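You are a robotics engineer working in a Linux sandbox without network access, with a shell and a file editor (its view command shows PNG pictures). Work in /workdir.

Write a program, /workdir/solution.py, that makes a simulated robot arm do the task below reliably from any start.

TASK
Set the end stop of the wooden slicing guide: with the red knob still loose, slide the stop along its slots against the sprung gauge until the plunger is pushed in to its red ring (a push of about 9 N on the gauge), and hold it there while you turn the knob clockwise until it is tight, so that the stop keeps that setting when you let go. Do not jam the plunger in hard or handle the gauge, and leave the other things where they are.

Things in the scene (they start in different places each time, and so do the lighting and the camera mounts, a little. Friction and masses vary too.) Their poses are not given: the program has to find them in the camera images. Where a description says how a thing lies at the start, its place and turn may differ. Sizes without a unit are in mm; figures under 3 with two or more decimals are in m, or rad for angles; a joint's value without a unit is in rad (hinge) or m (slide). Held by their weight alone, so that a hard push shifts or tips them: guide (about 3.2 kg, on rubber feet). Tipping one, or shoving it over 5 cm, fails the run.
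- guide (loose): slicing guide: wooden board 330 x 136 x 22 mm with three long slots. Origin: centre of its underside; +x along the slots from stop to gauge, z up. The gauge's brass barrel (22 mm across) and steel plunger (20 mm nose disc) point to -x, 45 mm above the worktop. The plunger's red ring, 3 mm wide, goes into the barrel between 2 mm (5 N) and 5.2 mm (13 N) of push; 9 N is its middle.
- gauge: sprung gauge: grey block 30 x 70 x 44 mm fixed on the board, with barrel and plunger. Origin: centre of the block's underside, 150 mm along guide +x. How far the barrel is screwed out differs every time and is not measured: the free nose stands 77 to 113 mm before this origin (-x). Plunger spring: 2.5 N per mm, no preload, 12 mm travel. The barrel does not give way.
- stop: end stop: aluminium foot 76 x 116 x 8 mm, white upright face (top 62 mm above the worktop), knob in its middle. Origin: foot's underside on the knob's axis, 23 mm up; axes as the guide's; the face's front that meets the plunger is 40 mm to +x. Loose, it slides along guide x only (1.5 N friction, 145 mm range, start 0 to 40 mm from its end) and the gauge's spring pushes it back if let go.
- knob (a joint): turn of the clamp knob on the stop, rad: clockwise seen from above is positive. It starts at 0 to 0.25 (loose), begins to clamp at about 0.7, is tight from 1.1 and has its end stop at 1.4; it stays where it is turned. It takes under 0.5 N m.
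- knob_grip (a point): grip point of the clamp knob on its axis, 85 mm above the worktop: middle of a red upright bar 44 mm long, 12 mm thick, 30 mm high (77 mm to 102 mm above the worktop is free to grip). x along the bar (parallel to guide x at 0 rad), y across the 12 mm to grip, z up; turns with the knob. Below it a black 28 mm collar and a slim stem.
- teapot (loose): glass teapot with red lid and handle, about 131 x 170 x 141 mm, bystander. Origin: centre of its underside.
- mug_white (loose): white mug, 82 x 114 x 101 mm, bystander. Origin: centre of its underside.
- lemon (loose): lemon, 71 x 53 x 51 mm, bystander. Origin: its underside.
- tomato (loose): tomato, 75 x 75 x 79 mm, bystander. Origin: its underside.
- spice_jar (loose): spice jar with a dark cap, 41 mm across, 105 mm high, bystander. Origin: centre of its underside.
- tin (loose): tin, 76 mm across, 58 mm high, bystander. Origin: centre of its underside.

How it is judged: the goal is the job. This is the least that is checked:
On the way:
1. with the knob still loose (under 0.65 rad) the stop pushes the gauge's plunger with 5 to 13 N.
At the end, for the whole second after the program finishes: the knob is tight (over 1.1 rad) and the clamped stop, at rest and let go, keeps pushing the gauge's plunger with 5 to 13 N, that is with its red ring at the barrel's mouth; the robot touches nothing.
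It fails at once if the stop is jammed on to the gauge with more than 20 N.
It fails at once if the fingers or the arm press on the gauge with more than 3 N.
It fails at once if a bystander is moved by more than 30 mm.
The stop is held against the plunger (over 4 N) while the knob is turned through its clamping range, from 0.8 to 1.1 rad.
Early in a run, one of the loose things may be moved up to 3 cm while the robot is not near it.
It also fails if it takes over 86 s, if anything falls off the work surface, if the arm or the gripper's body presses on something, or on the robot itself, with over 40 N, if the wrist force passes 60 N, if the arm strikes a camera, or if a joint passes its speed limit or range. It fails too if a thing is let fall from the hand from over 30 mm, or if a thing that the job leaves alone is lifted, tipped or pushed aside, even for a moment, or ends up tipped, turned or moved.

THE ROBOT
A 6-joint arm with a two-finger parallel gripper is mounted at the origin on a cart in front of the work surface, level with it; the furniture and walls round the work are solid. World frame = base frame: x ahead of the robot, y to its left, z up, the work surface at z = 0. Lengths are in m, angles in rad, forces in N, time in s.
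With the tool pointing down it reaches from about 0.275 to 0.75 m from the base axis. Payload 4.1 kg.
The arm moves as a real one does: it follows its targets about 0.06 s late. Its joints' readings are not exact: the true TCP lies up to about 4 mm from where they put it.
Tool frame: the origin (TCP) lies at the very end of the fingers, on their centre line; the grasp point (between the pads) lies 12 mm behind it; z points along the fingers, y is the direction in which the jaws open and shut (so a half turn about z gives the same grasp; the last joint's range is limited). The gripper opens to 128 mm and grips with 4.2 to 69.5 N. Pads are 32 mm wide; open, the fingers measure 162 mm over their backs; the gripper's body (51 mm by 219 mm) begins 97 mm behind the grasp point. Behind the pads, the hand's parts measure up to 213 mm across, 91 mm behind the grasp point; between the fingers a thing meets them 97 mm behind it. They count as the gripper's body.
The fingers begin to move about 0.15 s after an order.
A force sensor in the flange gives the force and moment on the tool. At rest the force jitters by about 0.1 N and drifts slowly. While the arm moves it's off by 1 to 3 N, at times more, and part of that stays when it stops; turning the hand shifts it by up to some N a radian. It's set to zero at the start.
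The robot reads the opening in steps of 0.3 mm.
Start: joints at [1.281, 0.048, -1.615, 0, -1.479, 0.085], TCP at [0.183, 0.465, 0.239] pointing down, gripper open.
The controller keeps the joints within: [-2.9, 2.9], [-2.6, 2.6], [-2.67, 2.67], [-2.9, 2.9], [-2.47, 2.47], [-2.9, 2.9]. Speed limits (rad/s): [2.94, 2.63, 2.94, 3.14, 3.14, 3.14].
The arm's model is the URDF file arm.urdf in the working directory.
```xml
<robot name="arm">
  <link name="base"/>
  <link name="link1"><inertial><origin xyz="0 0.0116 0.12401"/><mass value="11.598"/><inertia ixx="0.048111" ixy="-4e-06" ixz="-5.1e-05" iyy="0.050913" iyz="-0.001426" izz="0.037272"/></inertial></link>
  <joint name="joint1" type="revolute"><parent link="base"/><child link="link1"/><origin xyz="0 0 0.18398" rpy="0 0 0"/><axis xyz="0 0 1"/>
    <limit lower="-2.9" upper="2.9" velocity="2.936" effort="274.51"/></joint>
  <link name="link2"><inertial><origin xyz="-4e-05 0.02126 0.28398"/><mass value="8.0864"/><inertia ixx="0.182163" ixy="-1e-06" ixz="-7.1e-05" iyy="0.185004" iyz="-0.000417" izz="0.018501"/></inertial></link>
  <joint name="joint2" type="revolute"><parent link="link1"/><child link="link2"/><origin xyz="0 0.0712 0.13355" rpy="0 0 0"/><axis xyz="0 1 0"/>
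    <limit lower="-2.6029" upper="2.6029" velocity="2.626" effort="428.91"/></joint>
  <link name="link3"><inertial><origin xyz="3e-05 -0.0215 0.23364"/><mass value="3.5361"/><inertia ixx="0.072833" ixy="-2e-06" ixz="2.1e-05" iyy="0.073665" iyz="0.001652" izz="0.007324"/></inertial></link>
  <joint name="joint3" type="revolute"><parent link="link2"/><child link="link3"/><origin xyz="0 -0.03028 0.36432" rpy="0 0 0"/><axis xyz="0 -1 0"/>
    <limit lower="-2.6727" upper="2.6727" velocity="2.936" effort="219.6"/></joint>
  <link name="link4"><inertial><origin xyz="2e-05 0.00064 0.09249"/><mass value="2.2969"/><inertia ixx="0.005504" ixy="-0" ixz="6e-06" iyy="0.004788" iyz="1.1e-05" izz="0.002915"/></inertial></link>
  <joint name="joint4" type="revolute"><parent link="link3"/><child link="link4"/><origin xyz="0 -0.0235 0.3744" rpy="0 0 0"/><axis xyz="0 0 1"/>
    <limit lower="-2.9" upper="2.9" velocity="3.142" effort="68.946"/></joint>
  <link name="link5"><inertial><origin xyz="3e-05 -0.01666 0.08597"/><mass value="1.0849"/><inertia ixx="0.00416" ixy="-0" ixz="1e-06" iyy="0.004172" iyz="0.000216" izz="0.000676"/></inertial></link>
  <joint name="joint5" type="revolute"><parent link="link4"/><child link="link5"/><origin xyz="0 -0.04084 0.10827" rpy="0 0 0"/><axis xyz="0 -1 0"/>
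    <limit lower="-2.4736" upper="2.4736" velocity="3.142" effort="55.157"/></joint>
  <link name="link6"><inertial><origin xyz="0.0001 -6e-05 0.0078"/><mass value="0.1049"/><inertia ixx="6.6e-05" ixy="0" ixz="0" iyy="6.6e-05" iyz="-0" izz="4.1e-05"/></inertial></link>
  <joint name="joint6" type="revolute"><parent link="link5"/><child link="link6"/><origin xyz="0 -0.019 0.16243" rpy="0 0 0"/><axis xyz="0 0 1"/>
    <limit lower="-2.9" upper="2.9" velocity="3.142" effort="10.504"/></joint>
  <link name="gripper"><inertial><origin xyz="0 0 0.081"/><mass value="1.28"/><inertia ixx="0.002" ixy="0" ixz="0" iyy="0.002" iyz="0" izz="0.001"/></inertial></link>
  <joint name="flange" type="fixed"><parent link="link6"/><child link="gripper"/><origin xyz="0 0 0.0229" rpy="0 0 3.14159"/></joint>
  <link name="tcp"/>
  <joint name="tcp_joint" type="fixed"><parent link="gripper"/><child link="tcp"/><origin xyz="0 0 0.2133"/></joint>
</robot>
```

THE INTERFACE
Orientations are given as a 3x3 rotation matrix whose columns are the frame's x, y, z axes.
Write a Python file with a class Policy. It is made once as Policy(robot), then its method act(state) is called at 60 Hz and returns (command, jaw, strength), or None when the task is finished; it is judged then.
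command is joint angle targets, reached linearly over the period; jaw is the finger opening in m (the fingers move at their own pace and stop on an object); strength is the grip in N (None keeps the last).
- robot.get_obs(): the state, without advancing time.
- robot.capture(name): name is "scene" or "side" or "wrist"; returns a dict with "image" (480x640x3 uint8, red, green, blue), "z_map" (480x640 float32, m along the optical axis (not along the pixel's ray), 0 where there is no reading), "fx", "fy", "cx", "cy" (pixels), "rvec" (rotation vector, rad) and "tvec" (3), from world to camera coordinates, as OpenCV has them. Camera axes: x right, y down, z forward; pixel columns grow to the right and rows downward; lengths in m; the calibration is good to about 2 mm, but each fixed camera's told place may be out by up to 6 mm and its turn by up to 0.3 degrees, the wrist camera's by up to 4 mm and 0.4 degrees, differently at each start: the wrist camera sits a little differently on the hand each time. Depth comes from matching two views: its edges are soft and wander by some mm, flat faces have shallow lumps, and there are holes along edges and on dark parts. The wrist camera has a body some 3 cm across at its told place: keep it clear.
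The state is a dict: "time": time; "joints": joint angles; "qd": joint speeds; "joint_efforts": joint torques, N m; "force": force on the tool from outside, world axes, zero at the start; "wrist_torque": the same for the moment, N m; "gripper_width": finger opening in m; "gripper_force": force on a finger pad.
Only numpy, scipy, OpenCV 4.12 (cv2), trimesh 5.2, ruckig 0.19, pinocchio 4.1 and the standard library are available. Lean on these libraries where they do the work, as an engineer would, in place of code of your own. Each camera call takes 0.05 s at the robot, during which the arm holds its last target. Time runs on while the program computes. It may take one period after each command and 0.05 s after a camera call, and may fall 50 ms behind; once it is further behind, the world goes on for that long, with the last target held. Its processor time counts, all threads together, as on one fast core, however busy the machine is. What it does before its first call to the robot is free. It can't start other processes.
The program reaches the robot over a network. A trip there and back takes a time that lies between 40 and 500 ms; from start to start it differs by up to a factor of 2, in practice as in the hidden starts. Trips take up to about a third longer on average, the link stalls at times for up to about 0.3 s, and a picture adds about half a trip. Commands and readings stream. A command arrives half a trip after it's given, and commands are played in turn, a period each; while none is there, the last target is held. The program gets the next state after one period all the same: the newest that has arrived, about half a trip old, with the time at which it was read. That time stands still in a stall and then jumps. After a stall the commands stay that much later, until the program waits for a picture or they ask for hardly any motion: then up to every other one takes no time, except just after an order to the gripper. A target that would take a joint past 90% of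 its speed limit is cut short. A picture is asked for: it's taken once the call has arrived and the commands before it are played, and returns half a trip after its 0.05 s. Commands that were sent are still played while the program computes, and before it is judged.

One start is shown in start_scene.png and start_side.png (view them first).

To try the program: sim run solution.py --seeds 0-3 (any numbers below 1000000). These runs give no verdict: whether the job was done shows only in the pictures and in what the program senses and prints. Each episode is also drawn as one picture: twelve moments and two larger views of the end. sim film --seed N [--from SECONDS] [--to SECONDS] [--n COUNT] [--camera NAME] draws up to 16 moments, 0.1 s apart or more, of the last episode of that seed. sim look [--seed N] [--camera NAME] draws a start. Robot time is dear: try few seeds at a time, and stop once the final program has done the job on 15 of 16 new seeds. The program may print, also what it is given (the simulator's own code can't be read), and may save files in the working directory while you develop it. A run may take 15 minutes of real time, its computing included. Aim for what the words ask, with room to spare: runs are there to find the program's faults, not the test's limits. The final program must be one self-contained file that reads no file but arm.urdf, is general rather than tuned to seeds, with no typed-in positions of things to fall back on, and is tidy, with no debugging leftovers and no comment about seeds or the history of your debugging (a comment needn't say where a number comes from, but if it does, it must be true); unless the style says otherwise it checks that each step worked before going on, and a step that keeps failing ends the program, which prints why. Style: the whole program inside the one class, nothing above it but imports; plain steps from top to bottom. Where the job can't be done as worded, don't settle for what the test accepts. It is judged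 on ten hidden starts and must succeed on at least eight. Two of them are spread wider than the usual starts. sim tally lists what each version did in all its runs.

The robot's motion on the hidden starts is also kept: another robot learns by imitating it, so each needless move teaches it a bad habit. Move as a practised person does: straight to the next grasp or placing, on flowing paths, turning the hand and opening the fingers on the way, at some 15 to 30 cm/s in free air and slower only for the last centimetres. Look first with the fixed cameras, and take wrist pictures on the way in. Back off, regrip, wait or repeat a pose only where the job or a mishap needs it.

View /workdir/start_scene.png

View /workdir/start_side.png

```bash
cd /workdir; ls -la; sim --help; sim run --help; sim look --help; sim film --help; cat arm.urdf | head -80; nproc; python -V
```

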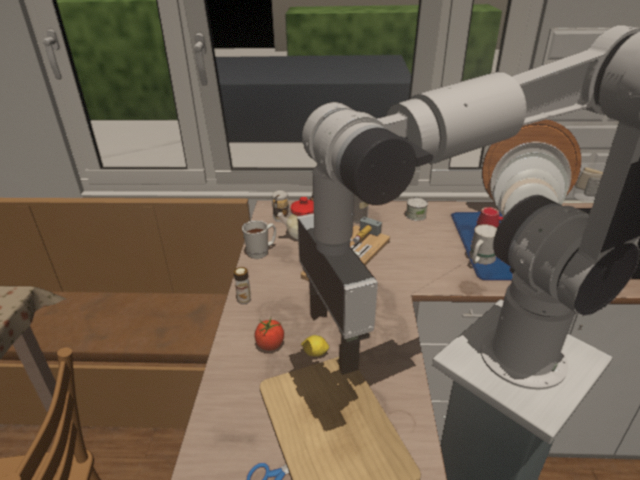

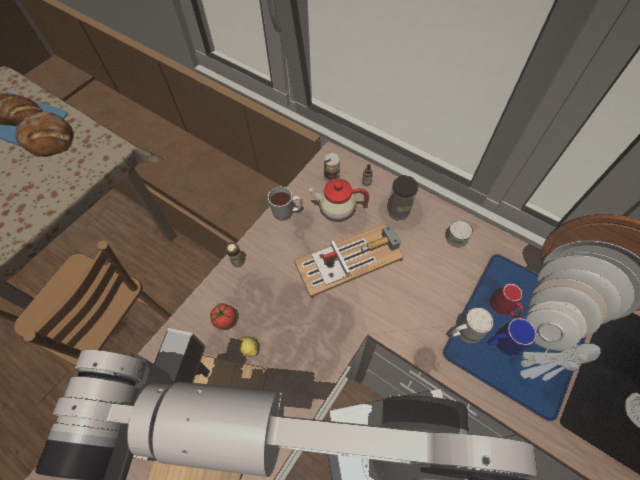

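```text
total 884
drwxr-xr-x  3 agent agent   4096 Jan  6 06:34 .
drwxr-xr-x 23 root  root    4096 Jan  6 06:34 ..
-rw-r--r--  1 agent agent   3057 Jan  1  1970 arm.urdf
drwxr-xr-x  2 agent agent   4096 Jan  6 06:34 pics
-rw-r--r--  1 agent agent 421238 Jan  1  1970 start_scene.png
-rw-r--r--  1 agent agent 463415 Jan  1  1970 start_side.png
usage: sim [-h] {run,look,film,tally} ...

positional arguments:
  {run,look,film,tally}

options:
  -h, --help            show this help message and exit
usage: sim run [-h] [--seeds SEEDS] [--film] program

positional arguments:
  program

options:
  -h, --help     show this help message and exit
  --seeds SEEDS
  --film
usage: sim look [-h] [--seed SEED] [--camera CAMERA]

options:
  -h, --help       show this help message and exit
  --seed SEED
  --camera CAMERA
usage: sim film [-h] [--seed SEED] [--from START] [--to STOP] [--n N]
                [--camera CAMERA]

options:
  -h, --help       show this help message and exit
  --seed SEED
  --from START
  --to STOP
  --n N
  --camera CAMERA
<robot name="arm">
  <link name="base"/>
  <link name="link1"><inertial><origin xyz="0 0.0116 0.12401"/><mass value="11.598"/><inertia ixx="0.048111" ixy="-4e-06" ixz="-5.1e-05" iyy="0.050913" iyz="-0.001426" izz="0.037272"/></inertial></link>
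  <joint name="joint1" type="revolute"><parent link="base"/><child link="link1"/><origin xyz="0 0 0.18398" rpy="0 0 0"/><axis xyz="0 0 1"/>
    <limit lower="-2.9" upper="2.9" velocity="2.936" effort="274.51"/></joint>
  <link name="link2"><inertial><origin xyz="-4e-05 0.02126 0.28398"/><mass value="8.0864"/><inertia ixx="0.182163" ixy="-1e-06" ixz="-7.1e-05" iyy="0.185004" iyz="-0.000417" izz="0.018501"/></inertial></link>
  <joint name="joint2" type="revolute"><parent link="link1"/><child link="link2"/><origin xyz="0 0.0712 0.13355" rpy="0 0 0"/><axis xyz="0 1 0"/>
    <limit lower="-2.6029" upper="2.6029" velocity="2.626" effort="428.91"/></joint>
  <link name="link3"><inertial><origin xyz="3e-05 -0.0215 0.23364"/><mass value="3.5361"/><inertia ixx="0.072833" ixy="-2e-06" ixz="2.1e-05" iyy="0.073665" iyz="0.001652" izz="0.007324"/></inertial></link>
  <joint name="joint3" type="revolute"><parent link="link2"/><child link="link3"/><origin xyz="0 -0.03028 0.36432" rpy="0 0 0"/><axis xyz="0 -1 0"/>
    <limit lower="-2.6727" upper="2.6727" velocity="2.936" effort="219.6"/></joint>
  <link name="link4"><inertial><origin xyz="2e-05 0.00064 0.09249"/><mass value="2.2969"/><inertia ixx="0.005504" ixy="-0" ixz="6e-06" iyy="0.004788" iyz="1.1e-05" izz="0.002915"/></inertial></link>
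  <joint name="joint4" type="revolute"><parent link="link3"/><child link="link4"/><origin xyz="0 -0.0235 0.3744" rpy="0 0 0"/><axis xyz="0 0 1"/>
    <limit lower="-2.9" upper="2.9" velocity="3.142" effort="68.946"/></joint>
  <link name="link5"><inertial><origin xyz="3e-05 -0.01666 0.08597"/><mass value="1.0849"/><inertia ixx="0.00416" ixy="-0" ixz="1e-06" iyy="0.004172" iyz="0.000216" izz="0.000676"/></inertial></link>
  <joint name="joint5" type="revolute"><parent link="link4"/><child link="link5"/><origin xyz="0 -0.04084 0.10827" rpy="0 0 0"/><axis xyz="0 -1 0"/>
    <limit lower="-2.4736" upper="2.4736" velocity="3.142" effort="55.157"/></joint>
  <link name="link6"><inertial><origin xyz="0.0001 -6e-05 0.0078"/><mass value="0.1049"/><inertia ixx="6.6e-05" ixy="0" ixz="0" iyy="6.6e-05" iyz="-0" izz="4.1e-05"/></inertial></link>
  <joint name="joint6" type="revolute"><parent link="link5"/><child link="link6"/><origin xyz="0 -0.019 0.16243" rpy="0 0 0"/><axis xyz="0 0 1"/>
    <limit lower="-2.9" upper="2.9" velocity="3.142" effort="10.504"/></joint>
  <link name="gripper"><inertial><origin xyz="0 0 0.081"/><mass value="1.28"/><inertia ixx="0.002" ixy="0" ixz="0" iyy="0.002" iyz="0" izz="0.001"/></inertial></link>
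  <joint name="flange" type="fixed"><parent link="link6"/><child link="gripper"/><origin xyz="0 0 0.0229" rpy="0 0 3.14159"/></joint>
  <link name="tcp"/>
  <joint name="tcp_joint" type="fixed"><parent link="gripper"/><child link="tcp"/><origin xyz="0 0 0.2133"/></joint>
</robot>4
Python 3.13.15
```

```bash
cd /workdir; for s in 0 1 2 3 4 5; do sim look --seed $s --camera side; done; sim look --seed 0 --camera wrist; sim look --seed 1; ls pics; sim tally
```

```text
picture: /workdir/pics/look_1.png
picture: /workdir/pics/look_2.png
picture: /workdir/pics/look_3.png
picture: /workdir/pics/look_4.png
picture: /workdir/pics/look_5.png
picture: /workdir/pics/look_6.png
picture: /workdir/pics/look_7.png
picture: /workdir/pics/look_8.png
look_1.png
look_2.png
look_3.png
look_4.png
look_5.png
look_6.png
look_7.png
look_8.png
no runs yet
```

```bash
cd /workdir; python -c "
import cv2,numpy as np
I=[cv2.imread(f'pics/look_{i}.png') for i in range(1,9)]
print([i.shape for i in I])
cv2.imwrite('m.png',np.vstack([np.hstack(I[0:3]),np.hstack(I[3:6]),np.hstack(I[6:8]+[I[0]*0])]))"
```

View /workdir/m.png

```text
[(480, 640, 3), (480, 640, 3), (480, 640, 3), (480, 640, 3), (480, 640, 3), (480, 640, 3), (480, 640, 3), (480, 640, 3)]
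```

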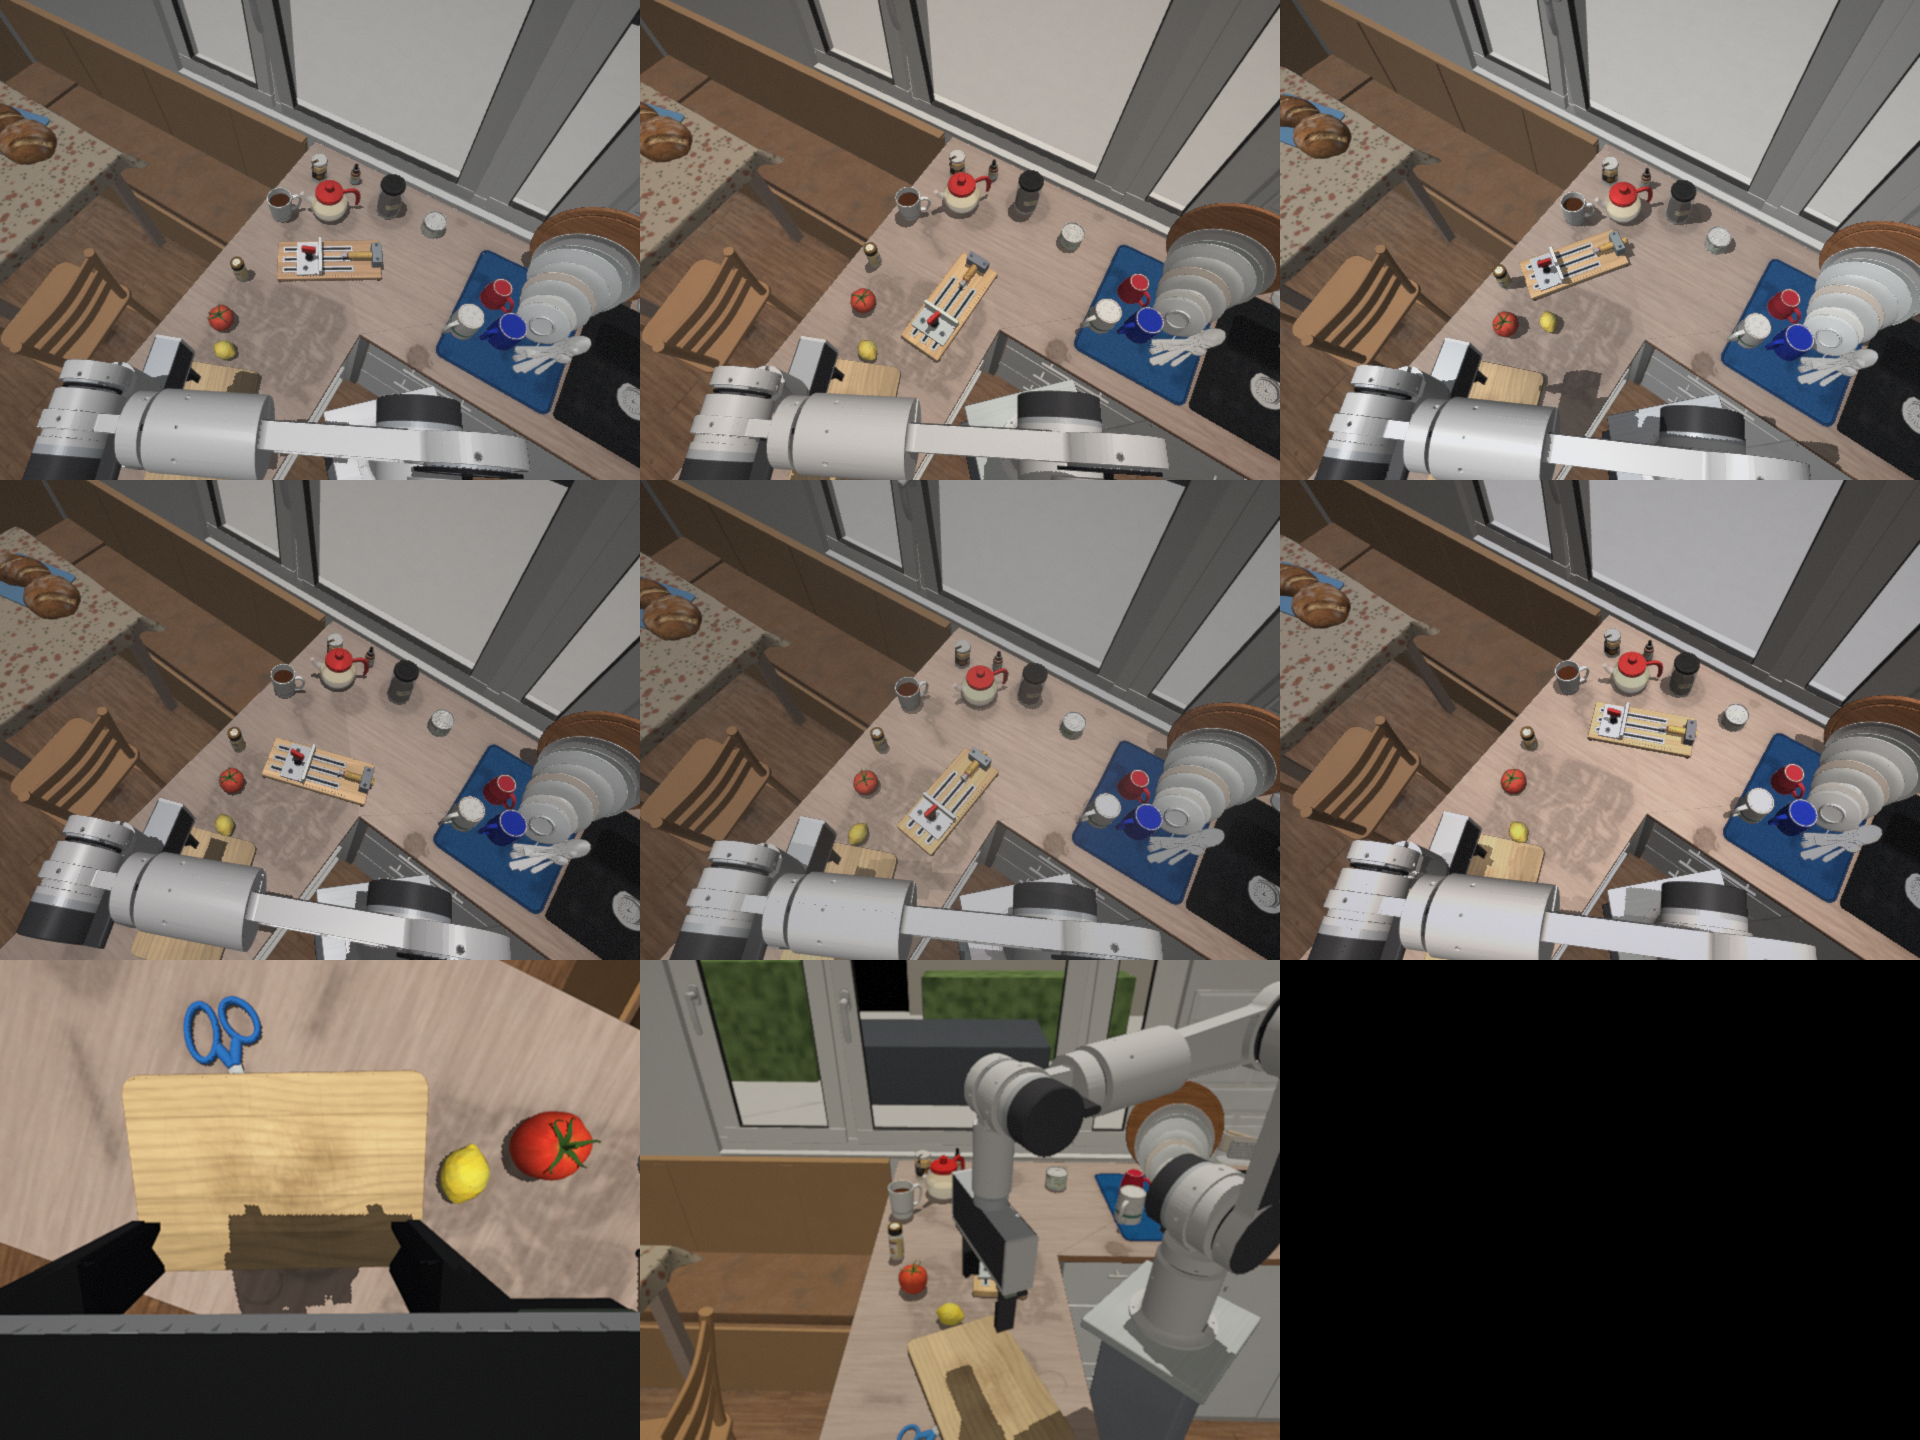

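```bash
cd /workdir; mkdir -p data; cat > grab.py <<'E'
import numpy as np, pickle, time, os
class Policy:
    def __init__(s, robot):
        s.r=robot
        o=robot.get_obs()
        d={'obs':o}
        for n in ('side','scene','wrist'):
            d[n]=robot.capture(n); print(n,robot.get_obs()['time'])
        k=len(os.listdir('data'))
        pickle.dump(d,open(f'data/g{time.time_ns()}.pkl','wb'))
        print(o)
    def act(s,st): return None
E
sim run grab.py --seeds 0-3; ls -la data
```

```text
seed 0: ran (1.78 s)
  peaks (forces smoothed over 0.04 s; joint_speed as a share of its limit): {'wrist_N': 0.03, 'joint_speed': 0.0}
  printed:
    side 0.1167
    scene 0.2667
    wrist 0.4417
    {'time': 0.0, 'joints': array([ 1.28089622e+00,  4.85736045e-02, -1.61450834e+00,  8.50003226e-05,
           -1.47894192e+00,  8.48908949e-02]), 'qd': array([ 6.39591344e-04, -4.38762209e-04, -8.03711414e-04, -2.01335746e-04,
           -1.67781245e-03, -6.78988261e-05]), 'joint_efforts': array([ 3.68165075e-02, -3.27093346e+01,  3.21714412e+01, -1.46641762e+00,
            3.46269532e-02,  1.76760203e-02]), 'force': array([0., 0., 0.]), 'wrist_torque': array([-7.9998681e-05, -1.1256070e-03,  6.8089138e-04]), 'gripper_force': 0.0, 'gripper_width': 0.1284}
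seed 1: ran (1.81 s)
  peaks (forces smoothed over 0.04 s; joint_speed as a share of its limit): {'wrist_N': 0.03, 'joint_speed': 0.0}
  printed:
    side 0.125
    scene 0.3083
    wrist 0.4583
    {'time': 0.0, 'joints': array([ 1.28090053e+00,  4.85775572e-02, -1.61451435e+00,  8.07071851e-05,
           -1.47894070e+00,  8.49023030e-02]), 'qd': array([-7.49807377e-05,  6.49612722e-05, -6.51305508e-04,  1.85720688e-04,
            3.10618599e-04,  8.33727041e-04]), 'joint_efforts': array([  0.04638735, -32.76720939,  32.19328516,  -1.45986323,
             0.08339784,   0.04112197]), 'force': array([0., 0., 0.]), 'wrist_torque': array([0.01304643, 0.00869712, 0.00491604]), 'gripper_force': 0.0, 'gripper_width': 0.1284}
seed 2: ran (2.07 s)
  peaks (forces smoothed over 0.04 s; joint_speed as a share of its limit): {'wrist_N': 0.03, 'joint_speed': 0.0}
  printed:
    side 0.2333
    scene 0.4667
    wrist 0.7167
    {'time': 0.0, 'joints': array([ 1.28090633e+00,  4.85777048e-02, -1.61451158e+00,  8.45981219e-05,
           -1.47894540e+00,  8.49057632e-02]), 'qd': array([-0.00020384, -0.0005802 ,  0.0008882 ,  0.00060155, -0.00019008,
           -0.00082771]), 'joint_efforts': array([ 3.69750585e-02, -3.28061135e+01,  3.21697164e+01, -1.46729747e+00,
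            3.86316974e-02, -3.17699944e-02]), 'force': array([0., 0., 0.]), 'wrist_torque': array([-0.00020028,  0.00189536,  0.00142928]), 'gripper_force': 0.0, 'gripper_width': 0.1284}
seed 3: ran (1.84 s)
  peaks (forces smoothed over 0.04 s; joint_speed as a share of its limit): {'wrist_N': 0.03, 'joint_speed': 0.0}
  printed:
    side 0.1417
    scene 0.325
    wrist 0.5
    {'time': 0.0, 'joints': array([ 1.28090215e+00,  4.85769288e-02, -1.61451589e+00,  8.41079778e-05,
           -1.47893490e+00,  8.49000304e-02]), 'qd': array([-0.00037401,  0.0003991 ,  0.00034418,  0.00080725, -0.00102034,
           -0.00058505]), 'joint_efforts': array([ 3.54977873e-05, -3.28714763e+01,  3.21597734e+01, -1.41778229e+00,
            5.94585505e-02, -6.30724598e-03]), 'force': array([0., 0., 0.]), 'wrist_torque': array([-0.01027073,  0.00160868,  0.00782963]), 'gripper_force': 0.0, 'gripper_width': 0.1284}
4 run
total 25224
drwxr-xr-x 2 agent agent    4096 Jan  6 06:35 .
drwxr-xr-x 4 agent agent    4096 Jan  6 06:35 ..
-rw-r--r-- 1 agent agent 6452694 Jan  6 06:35 g1799217344656613189.pkl
-rw-r--r-- 1 agent agent 6452694 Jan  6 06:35 g1799217344680894442.pkl
-rw-r--r-- 1 agent agent 6452694 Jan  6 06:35 g1799217344909819315.pkl
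-rw-r--r-- 1 agent agent 6452694 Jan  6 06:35 g1799217345364180699.pkl
```

```bash
cd /workdir; cat > an.py <<'E'
import numpy as np, cv2, pickle, glob, pinocchio as pin
np.set_printoptions(precision=4,suppress=True,linewidth=150)
m=pin.buildModelFromUrdf('arm.urdf'); d=m.createData()
def fk(q):
    pin.framesForwardKinematics(m,d,q); return d.oMf[m.getFrameId('tcp')].homogeneous.copy()
def cloud(c):
    R=cv2.Rodrigues(np.array(c['rvec'],float))[0]; t=np.array(c['tvec']).ravel()
    v,u=np.mgrid[:480,:640]; z=c['z_map']
    P=np.dstack([(u-c['cx'])/c['fx']*z,(v-c['cy'])/c['fy']*z,z])
    return (P-t)@R
def pose(c):
    R=cv2.Rodrigues(np.array(c['rvec'],float))[0]; t=np.array(c['tvec']).ravel()
    T=np.eye(4);T[:3,:3]=R.T;T[:3,3]=-R.T@t;return T
if __name__=='__main__':
  rows=[]
  for f in sorted(glob.glob('data/g*.pkl')):
    D=pickle.load(open(f,'rb'))
    T=fk(D['obs']['joints'])
    for n in('side','scene','wrist'):
        c=D[n];print(n,c['fx'],c['fy'],c['cx'],c['cy'],pose(c)[:3,3],pose(c)[:3,2])
    print(T);print(np.linalg.inv(T)@pose(D['wrist']))
    c=D['side'];P=cloud(c)
    h=cv2.applyColorMap(np.clip((P[...,2]+.01)/.13*255,0,255).astype(np.uint8),cv2.COLORMAP_TURBO);h[c['z_map']==0]=0
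    rows.append(np.vstack([cv2.resize(x[180:380,200:440],None,fx=2,fy=2,interpolation=cv2.INTER_NEAREST) for x in(c['image'][...,::-1],h)]))
    for uv in [(300,250),(360,260),(250,330),(330,200),(400,300)]: print(P[uv[1],uv[0]])
  cv2.imwrite('m.png',np.hstack(rows))
E
python an.py
```

View /workdir/m.png

```text
side 420.644348934752 420.644348934752 321.4040242469664 236.559022835567 [0.0005 0.1858 1.228 ] [ 0.4804 -0.0956 -0.8718]
scene 477.3092708576319 477.3092708576319 317.0154905898847 238.19931721390398 [-0.2577  0.9202  0.8553] [ 0.6019 -0.5918 -0.5362]
wrist 357.70678251390774 357.70678251390774 317.2920813940873 239.98531577987558 [0.2294 0.5193 0.431 ] [-0.0803 -0.2023 -0.976 ]
[[ 0.3661  0.9306 -0.0002  0.183 ]
 [ 0.9306 -0.3661 -0.0004  0.4652]
 [-0.0004 -0.     -1.      0.2383]
 [ 0.      0.      0.      1.    ]]
[[-0.0001 -0.9761 -0.2172  0.0672]
 [ 1.      0.0001 -0.0006  0.0234]
 [ 0.0006 -0.2172  0.9761 -0.1928]
 [ 0.      0.      0.      1.    ]]
[0.0005 0.1858 1.228 ]
[ 0.5552 -0.0484  0.0203]
[ 0.416   0.3288 -0.013 ]
[0.7468 0.0064 0.1024]
[ 0.4067 -0.1385 -0.0052]
side 420.644348934752 420.644348934752 321.4040242469664 236.559022835567 [0.0231 0.1858 1.2463] [ 0.4816 -0.0733 -0.8733]
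scene 477.3092708576319 477.3092708576319 317.0154905898847 238.19931721390398 [-0.2624  0.9199  0.8639] [ 0.6089 -0.5821 -0.5389]
wrist 357.70678251390774 357.70678251390774 317.2920813940873 239.98531577987558 [0.2294 0.5193 0.431 ] [-0.0803 -0.2023 -0.976 ]
[[ 0.3661  0.9306 -0.0002  0.183 ]
 [ 0.9306 -0.3661 -0.0004  0.4652]
 [-0.0004 -0.     -1.      0.2383]
 [ 0.      0.      0.      1.    ]]
[[-0.0001 -0.9761 -0.2172  0.0672]
 [ 1.      0.0001 -0.0006  0.0234]
 [ 0.0006 -0.2172  0.9761 -0.1928]
 [ 0.      0.      0.      1.    ]]
[0.6576 0.161  0.0297]
[ 0.5999 -0.0278  0.0008]
[0.4302 0.3501 0.0046]
[0.7881 0.037  0.0955]
[ 0.4426 -0.1203 -0.0017]
side 420.644348934752 420.644348934752 321.4040242469664 236.559022835567 [0.0001 0.1833 1.243 ] [ 0.4831 -0.0774 -0.8721]
scene 477.3092708576319 477.3092708576319 317.0154905898847 238.19931721390398 [-0.2528  0.9316  0.8682] [ 0.614  -0.581  -0.5342]
wrist 357.70678251390774 357.70678251390774 317.2920813940873 239.98531577987558 [0.2294 0.5193 0.431 ] [-0.0803 -0.2023 -0.976 ]
[[ 0.3661  0.9306 -0.0002  0.183 ]
 [ 0.9306 -0.3661 -0.0004  0.4652]
 [-0.0004 -0.     -1.      0.2383]
 [ 0.      0.      0.      1.    ]]
[[-0.0001 -0.9761 -0.2172  0.0672]
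 [ 1.      0.0001 -0.0006  0.0234]
 [ 0.0006 -0.2172  0.9761 -0.1928]
 [ 0.      0.      0.      1.    ]]
[ 0.647   0.1501 -0.0018]
[ 0.587  -0.0424 -0.0016]
[ 0.3944  0.3266 -0.0006]
[0.7947 0.0311 0.0575]
[ 0.4341 -0.1433 -0.0005]
side 420.644348934752 420.644348934752 321.4040242469664 236.559022835567 [0.018  0.1908 1.2512] [ 0.4588 -0.1054 -0.8823]
scene 477.3092708576319 477.3092708576319 317.0154905898847 238.19931721390398 [-0.2416  0.9386  0.858 ] [ 0.6167 -0.5769 -0.5356]
wrist 357.70678251390774 357.70678251390774 317.2920813940873 239.98531577987558 [0.2294 0.5193 0.431 ] [-0.0803 -0.2023 -0.976 ]
[[ 0.3661  0.9306 -0.0002  0.183 ]
 [ 0.9306 -0.3661 -0.0004  0.4652]
 [-0.0004 -0.     -1.      0.2383]
 [ 0.      0.      0.      1.    ]]
[[-0.     -0.9761 -0.2172  0.0672]
 [ 1.      0.0001 -0.0006  0.0234]
 [ 0.0006 -0.2172  0.9761 -0.1928]
 [ 0.      0.      0.      1.    ]]
[ 0.6362  0.1219 -0.0005]
[ 0.5558 -0.0621 -0.0022]
[ 0.4084  0.3244 -0.0024]
[ 0.757  -0.0091  0.0751]
[ 0.395  -0.1468 -0.0042]
```

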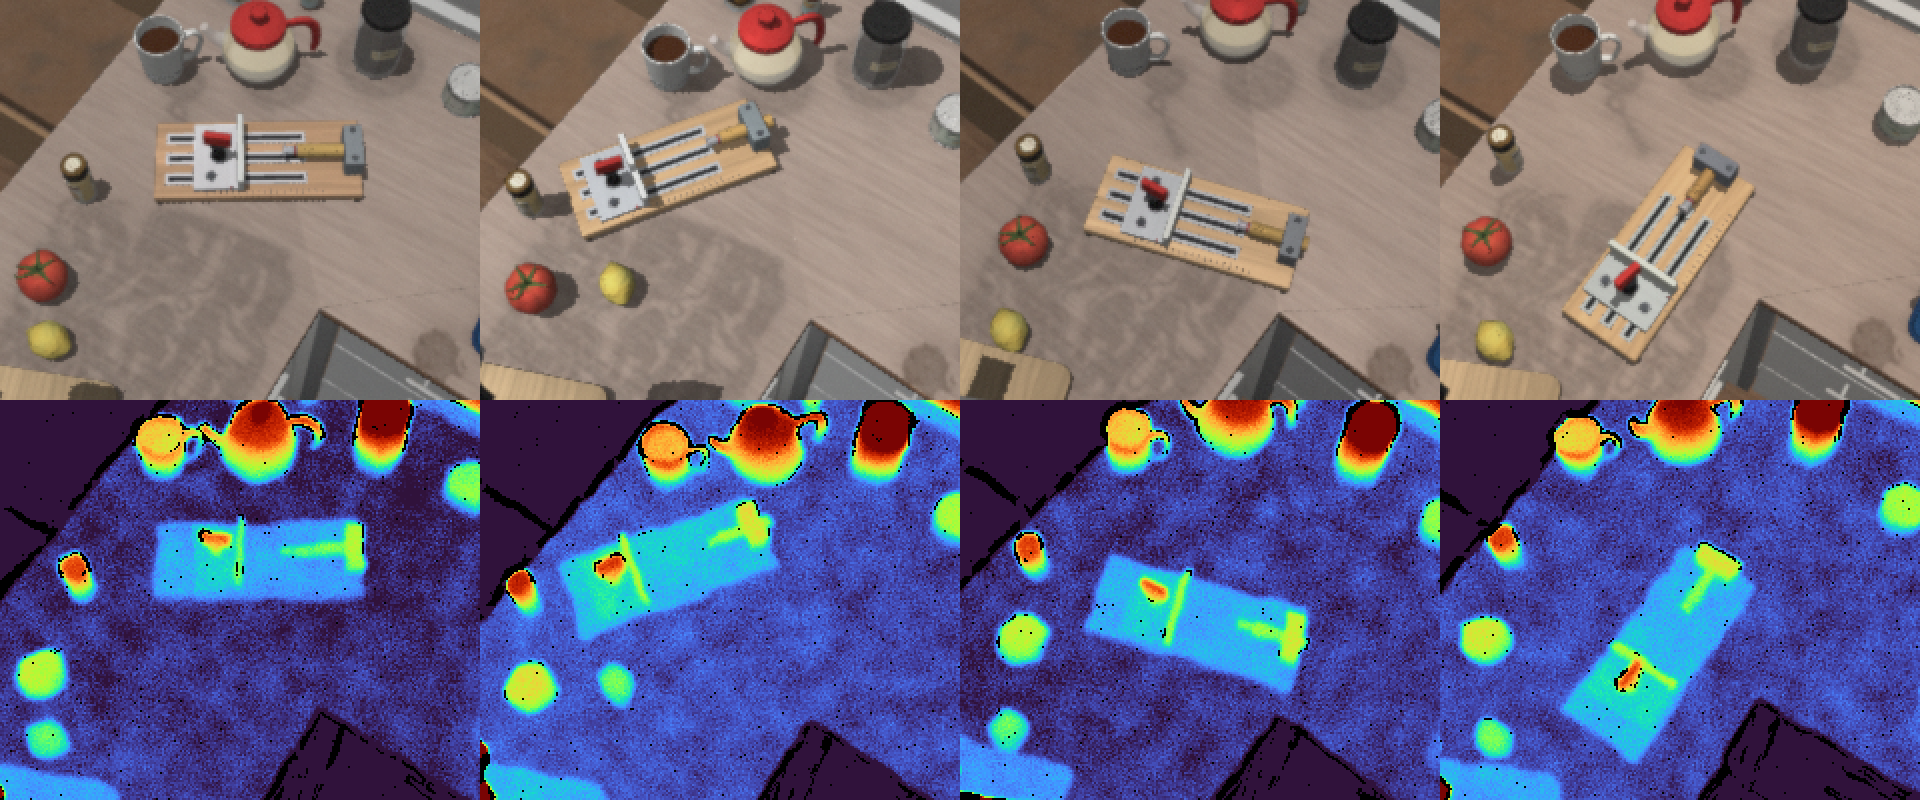

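```bash
cd /workdir; cat > an2.py <<'E'
from an import *
import time
from scipy import ndimage, optimize
def red(img):
    r,g,b=[img[...,i].astype(np.float32) for i in range(3)]
    return (r>1.9*g)&(r>1.9*b)&(r>45)
def coarse(c):
    P=cloud(c); ok=c['z_map']>0
    near=ok&(np.hypot(P[...,0],P[...,1])<0.95)&(P[...,0]>0.15)
    tb=P[near&(abs(P[...,2])<0.012)][::7]
    A=np.c_[tb[:,:2],np.ones(len(tb))]; k=np.linalg.lstsq(A,tb[:,2],rcond=None)[0]
    P[...,2]-=P[...,0]*k[0]+P[...,1]*k[1]+k[2]
    print('plane',k)
    pts=P[near&(P[...,2]>-0.02)&(P[...,2]<0.2)]
    cell=.004
    ij=np.round((pts[:,:2]+1.3)/cell).astype(int)
    H=np.full((650,650),-1.,np.float32); np.maximum.at(H,(ij[:,0],ij[:,1]),pts[:,2])
    m=red(c['image'])&near&(P[...,2]>.06)&(P[...,2]<.115)
    n,lab,st,_=cv2.connectedComponentsWithStats(m.astype(np.uint8))
    gx,gy=np.meshgrid(np.arange(-.18,.185,.008),np.arange(-.084,.085,.008));gx=gx.ravel();gy=gy.ravel()
    out=[]
    for i in range(1,n):
        if st[i,4]<8: continue
        K=np.median(P[lab==i],0)
        best=(-1,)
        yaw=np.radians(np.arange(0,360,3))[:,None]
        for s in np.arange(-.13,-.049,.01):
            h=np.where((abs(gx)<.165)&(abs(gy)<.068),.022,0)
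            h[(abs(gx-s)<.038)&(abs(gy)<.058)]=.031
            h[(abs(gx-.15)<.015)&(abs(gy)<.035)]=.066
            X=K[0]+np.cos(yaw)*(gx-s)-np.sin(yaw)*gy;Y=K[1]+np.sin(yaw)*(gx-s)+np.cos(yaw)*gy
            sc=(abs(H[np.round((X+1.3)/cell).astype(int),np.round((Y+1.3)/cell).astype(int)]-h)<.008).mean(1)
            j=sc.argmax()
            if sc[j]>best[0]:best=(sc[j],yaw[j,0],s,K)
        out.append(best)
    out.sort(key=lambda b:-b[0]); return out,P
if __name__=='__main__':
  ims=[]
  for f in sorted(glob.glob('data/g*.pkl')):
    D=pickle.load(open(f,'rb'));c=D['side'];t=time.time();o,P=coarse(c);print(time.time()-t)
    for b in o[:3]:print(b)
    sc,yaw,s,K=o[0]
    R=np.array([[np.cos(yaw),-np.sin(yaw)],[np.sin(yaw),np.cos(yaw)]])
    L=(P[...,:2]-K[:2])@R+[s,0]
    m=(abs(L[...,0])<.2)&(abs(L[...,1])<.1)&(c['z_map']>0)
    im=np.zeros((420,820,3),np.uint8)
    for (x,y),z,col in zip(L[m],P[m][:,2],c['image'][m]):
        cv2.circle(im,(int(410+x*2000),int(210-y*2000)),3,[int(v) for v in col[::-1]],-1)
    im2=np.zeros((240,820,3),np.uint8)
    m&=abs(L[...,1])<.012
    for (x,y),z,col in zip(L[m],P[m][:,2],c['image'][m]):
        cv2.circle(im2,(int(410+x*2000),int(225-z*2000)),2,[int(v) for v in col[::-1]],-1)
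    ims.append(np.vstack([im,im2]))
  cv2.imwrite('m.png',np.vstack([np.hstack(ims[:2]),np.hstack(ims[2:4])]))
E
python an2.py
```

View /workdir/m.png

```text
plane [-0.0064 -0.0025 -0.0004]
0.31605005264282227
(np.float64(0.6452569169960475), np.float64(4.50294947014537), np.float64(-0.06000000000000004), array([0.5954, 0.1097, 0.0889]))
(np.float64(0.34980237154150196), np.float64(3.141592653589793), np.float64(-0.13), array([ 0.7661, -0.0008,  0.1076]))
(np.float64(0.3231225296442688), np.float64(3.0892327760299634), np.float64(-0.06000000000000004), array([0.4596, 0.3867, 0.0633]))
plane [-0.0002  0.0005  0.0015]
0.26001954078674316
(np.float64(0.6531620553359684), np.float64(4.9218284906240095), np.float64(-0.09000000000000002), array([0.6003, 0.2752, 0.0951]))
(np.float64(0.3547430830039526), np.float64(3.2986722862692828), np.float64(-0.10000000000000002), array([0.4582, 0.4313, 0.0632]))
(np.float64(0.3547430830039526), np.float64(3.193952531149623), np.float64(-0.07000000000000003), array([0.4337, 0.4086, 0.0648]))
plane [-0.0025 -0.0074 -0.0005]
0.22801923751831055
(np.float64(0.717391304347826), np.float64(4.293509959906051), np.float64(-0.07000000000000003), array([0.5207, 0.1704, 0.0878]))
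(np.float64(0.3774703557312253), np.float64(4.6600291028248595), np.float64(-0.13), array([0.4916, 0.3579, 0.0634]))
(np.float64(0.3616600790513834), np.float64(4.817108735504349), np.float64(-0.13), array([0.4956, 0.3884, 0.0656]))
plane [-0.0046 -0.0035  0.0024]
0.22995686531066895
(np.float64(0.7638339920948617), np.float64(5.445427266222308), np.float64(-0.08000000000000003), array([0.3852, 0.1867, 0.0906]))
(np.float64(0.3715415019762846), np.float64(3.9269908169872414), np.float64(-0.13), array([0.4995, 0.3693, 0.0638]))
(np.float64(0.3675889328063241), np.float64(3.9793506945470716), np.float64(-0.13), array([0.5174, 0.3663, 0.0646]))
```

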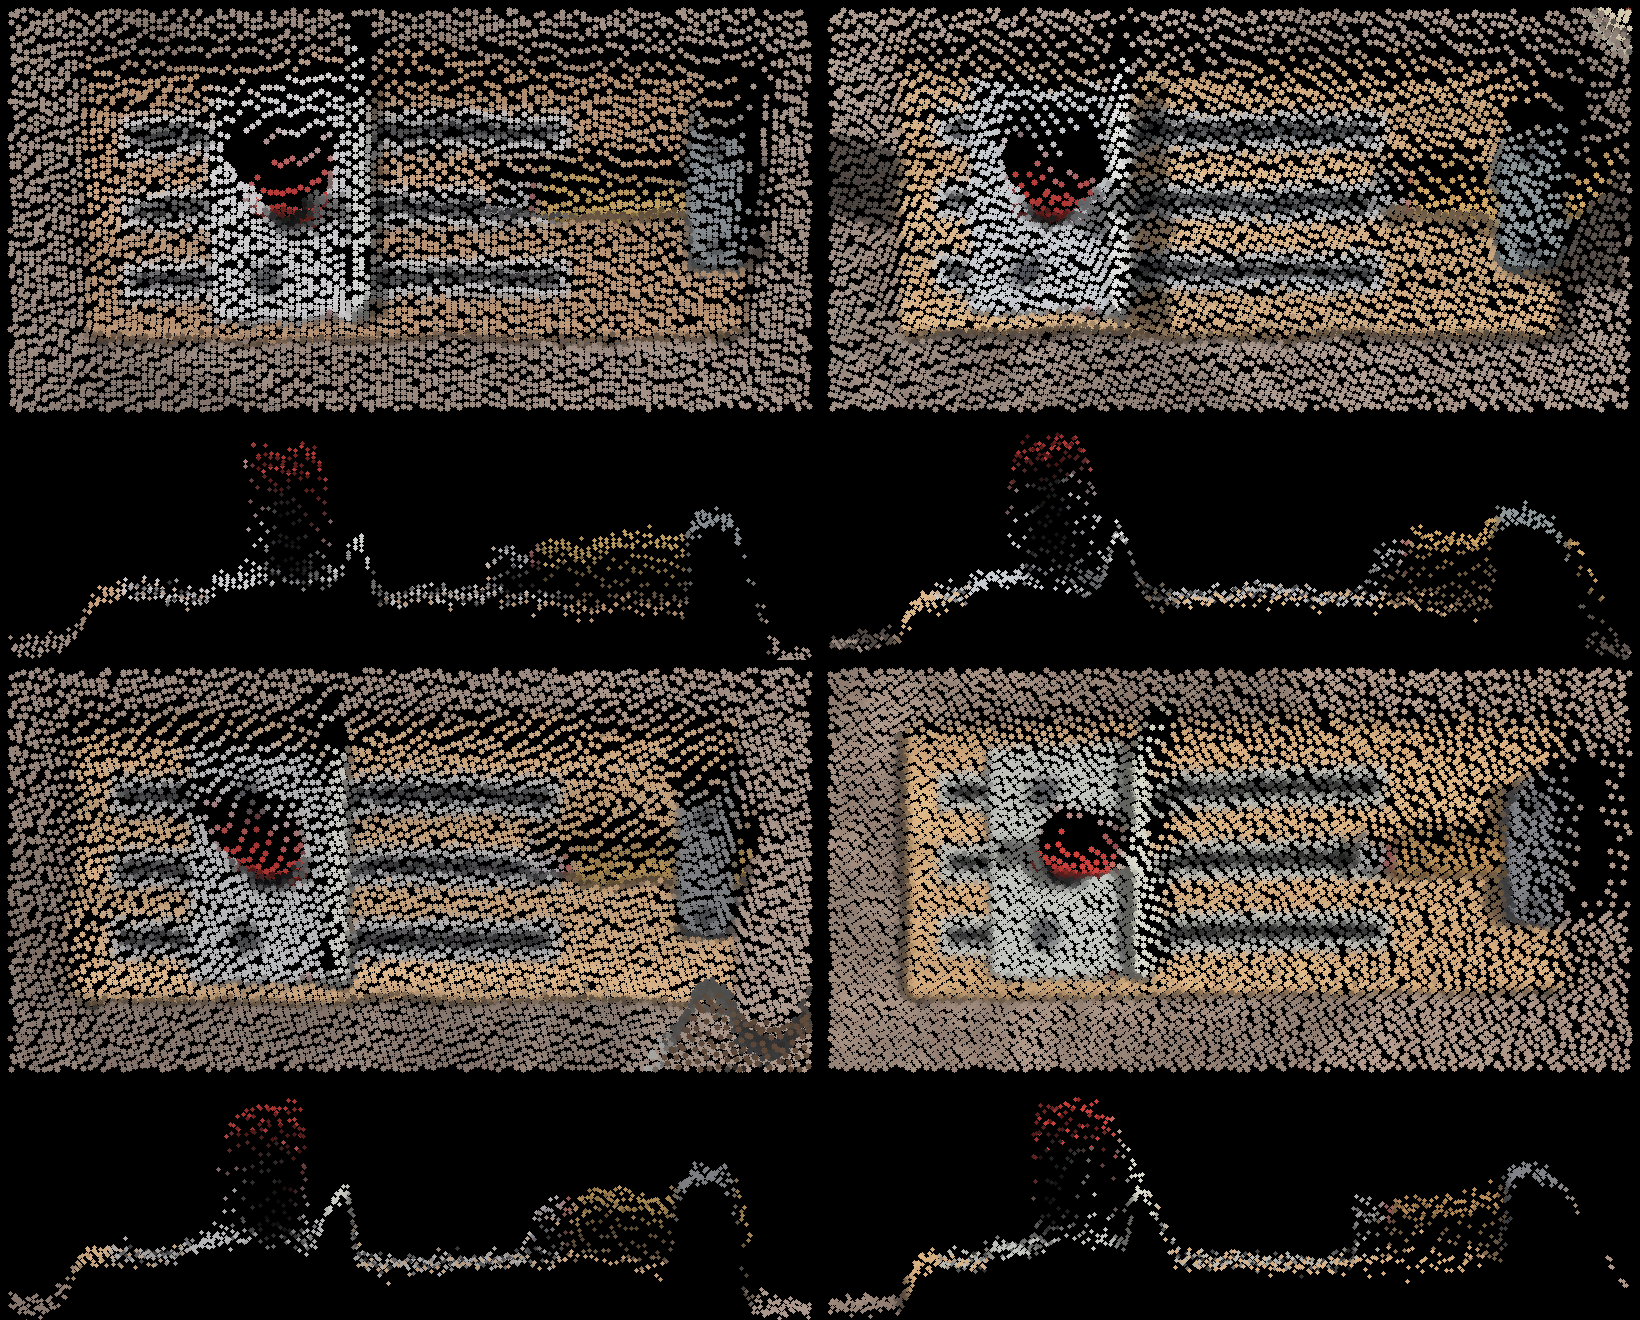

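```bash
cd /workdir; python - <<'E'
src=open('an.py').read().split("if __name__")[0]+open('an2.py').read().split("if __name__")[0].replace('from an import *','')
open('base.txt','w').write(src+'''
def Rz(yaw): 
    c,s=np.cos(yaw),np.sin(yaw); return np.array([[c,s,0],[s,-c,0],[0,0,-1.]])
def ik(p,yaw,q):
    q=q.copy();fid=m.getFrameId('tcp');R=Rz(yaw)
    for i in range(8):
        T=fk(q);e=np.r_[p-T[:3,3],pin.log3(R@T[:3,:3].T)]
        if abs(e).max()<1e-7:break
        q+=np.linalg.solve(pin.computeFrameJacobian(m,d,q,fid,pin.LOCAL_WORLD_ALIGNED),e)
    return q
''')
E
cat base.txt > probe.py; cat >> probe.py <<'E'
class Policy:
    def __init__(s,r):
        s.r=r;s.st=r.get_obs();s.q=s.st['joints'].copy();T=fk(s.q);s.x=np.r_[T[:3,3],np.arctan2(T[1,0],T[0,0])];s.jaw=.128;s.g=s.run();s.log=[];s.D={}
    def act(s,st):
        s.st=st;s.log.append((st,s.x.copy()))
        try: next(s.g)
        except StopIteration:
            s.D['log']=s.log;pickle.dump(s.D,open(f'data/h{time.time_ns()}.pkl','wb'));return None
        s.q=ik(s.x[:3],s.x[3],s.q);return s.q,s.jaw,20
    def mv(s,x,T):
        a=s.x.copy();n=int(T*60)
        for i in range(1,n+1):
            u=i/n;s.x=a+(x-a)*(10*u**3-15*u**4+6*u**5);yield
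        for i in range(10):yield
    def run(s):
        c=s.D['side']=s.r.capture('side');sc,yaw,off,K=coarse(c)[0][0]
        u=np.array([np.cos(yaw),np.sin(yaw)]);hy=yaw-np.pi;s.jaw=.045
        s.D['g']=(yaw,off,K)
        for i,(fw,z,T) in enumerate([(.04,.22,2.2),(.015,.16,.7),(0,.12,.6)]):
            yield from s.mv(np.r_[K[:2]+u*fw,z,hy],T)
            s.D[f'w{i}']=s.r.capture('wrist');s.D[f'q{i}']=s.r.get_obs()['joints']
E
sim run probe.py --seeds 1-2; cat > v.py <<'E'
from an import *
rows=[]
for f in sorted(glob.glob('data/h*.pkl')):
    D=pickle.load(open(f,'rb'))
    rows.append(np.hstack([D[f'w{i}']['image'][...,::-1] for i in range(3)]))
    hs=[]
    for i in range(3):
        c=D[f'w{i}'];P=cloud(c);h=cv2.applyColorMap(np.clip((P[...,2]+.01)/.16*255,0,255).astype(np.uint8),cv2.COLORMAP_TURBO);h[c['z_map']==0]=0;hs.append(h)
rows.append(np.hstack(hs))
cv2.imwrite('m.png',np.vstack(rows))
E
python v.py
```

View /workdir/m.png

```text
seed 1: ran (6.26 s, 0.3 s of it while the program computed)
  peaks (forces smoothed over 0.04 s; joint_speed as a share of its limit): {'wrist_N': 2.27, 'joint_speed': 0.53}
  printed:
    plane [-0.0046 -0.0035  0.0024]
seed 2: ran (6.48 s, 0.07 s of it while the program computed)
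  peaks (forces smoothed over 0.04 s; joint_speed as a share of its limit): {'wrist_N': 1.37, 'joint_speed': 0.4}
  printed:
    plane [-0.0002  0.0005  0.0015]
seed 1 drawn, picture: /workdir/pics/film_6_1.png
seed 2 drawn, picture: /workdir/pics/film_6_2.png
2 run
```

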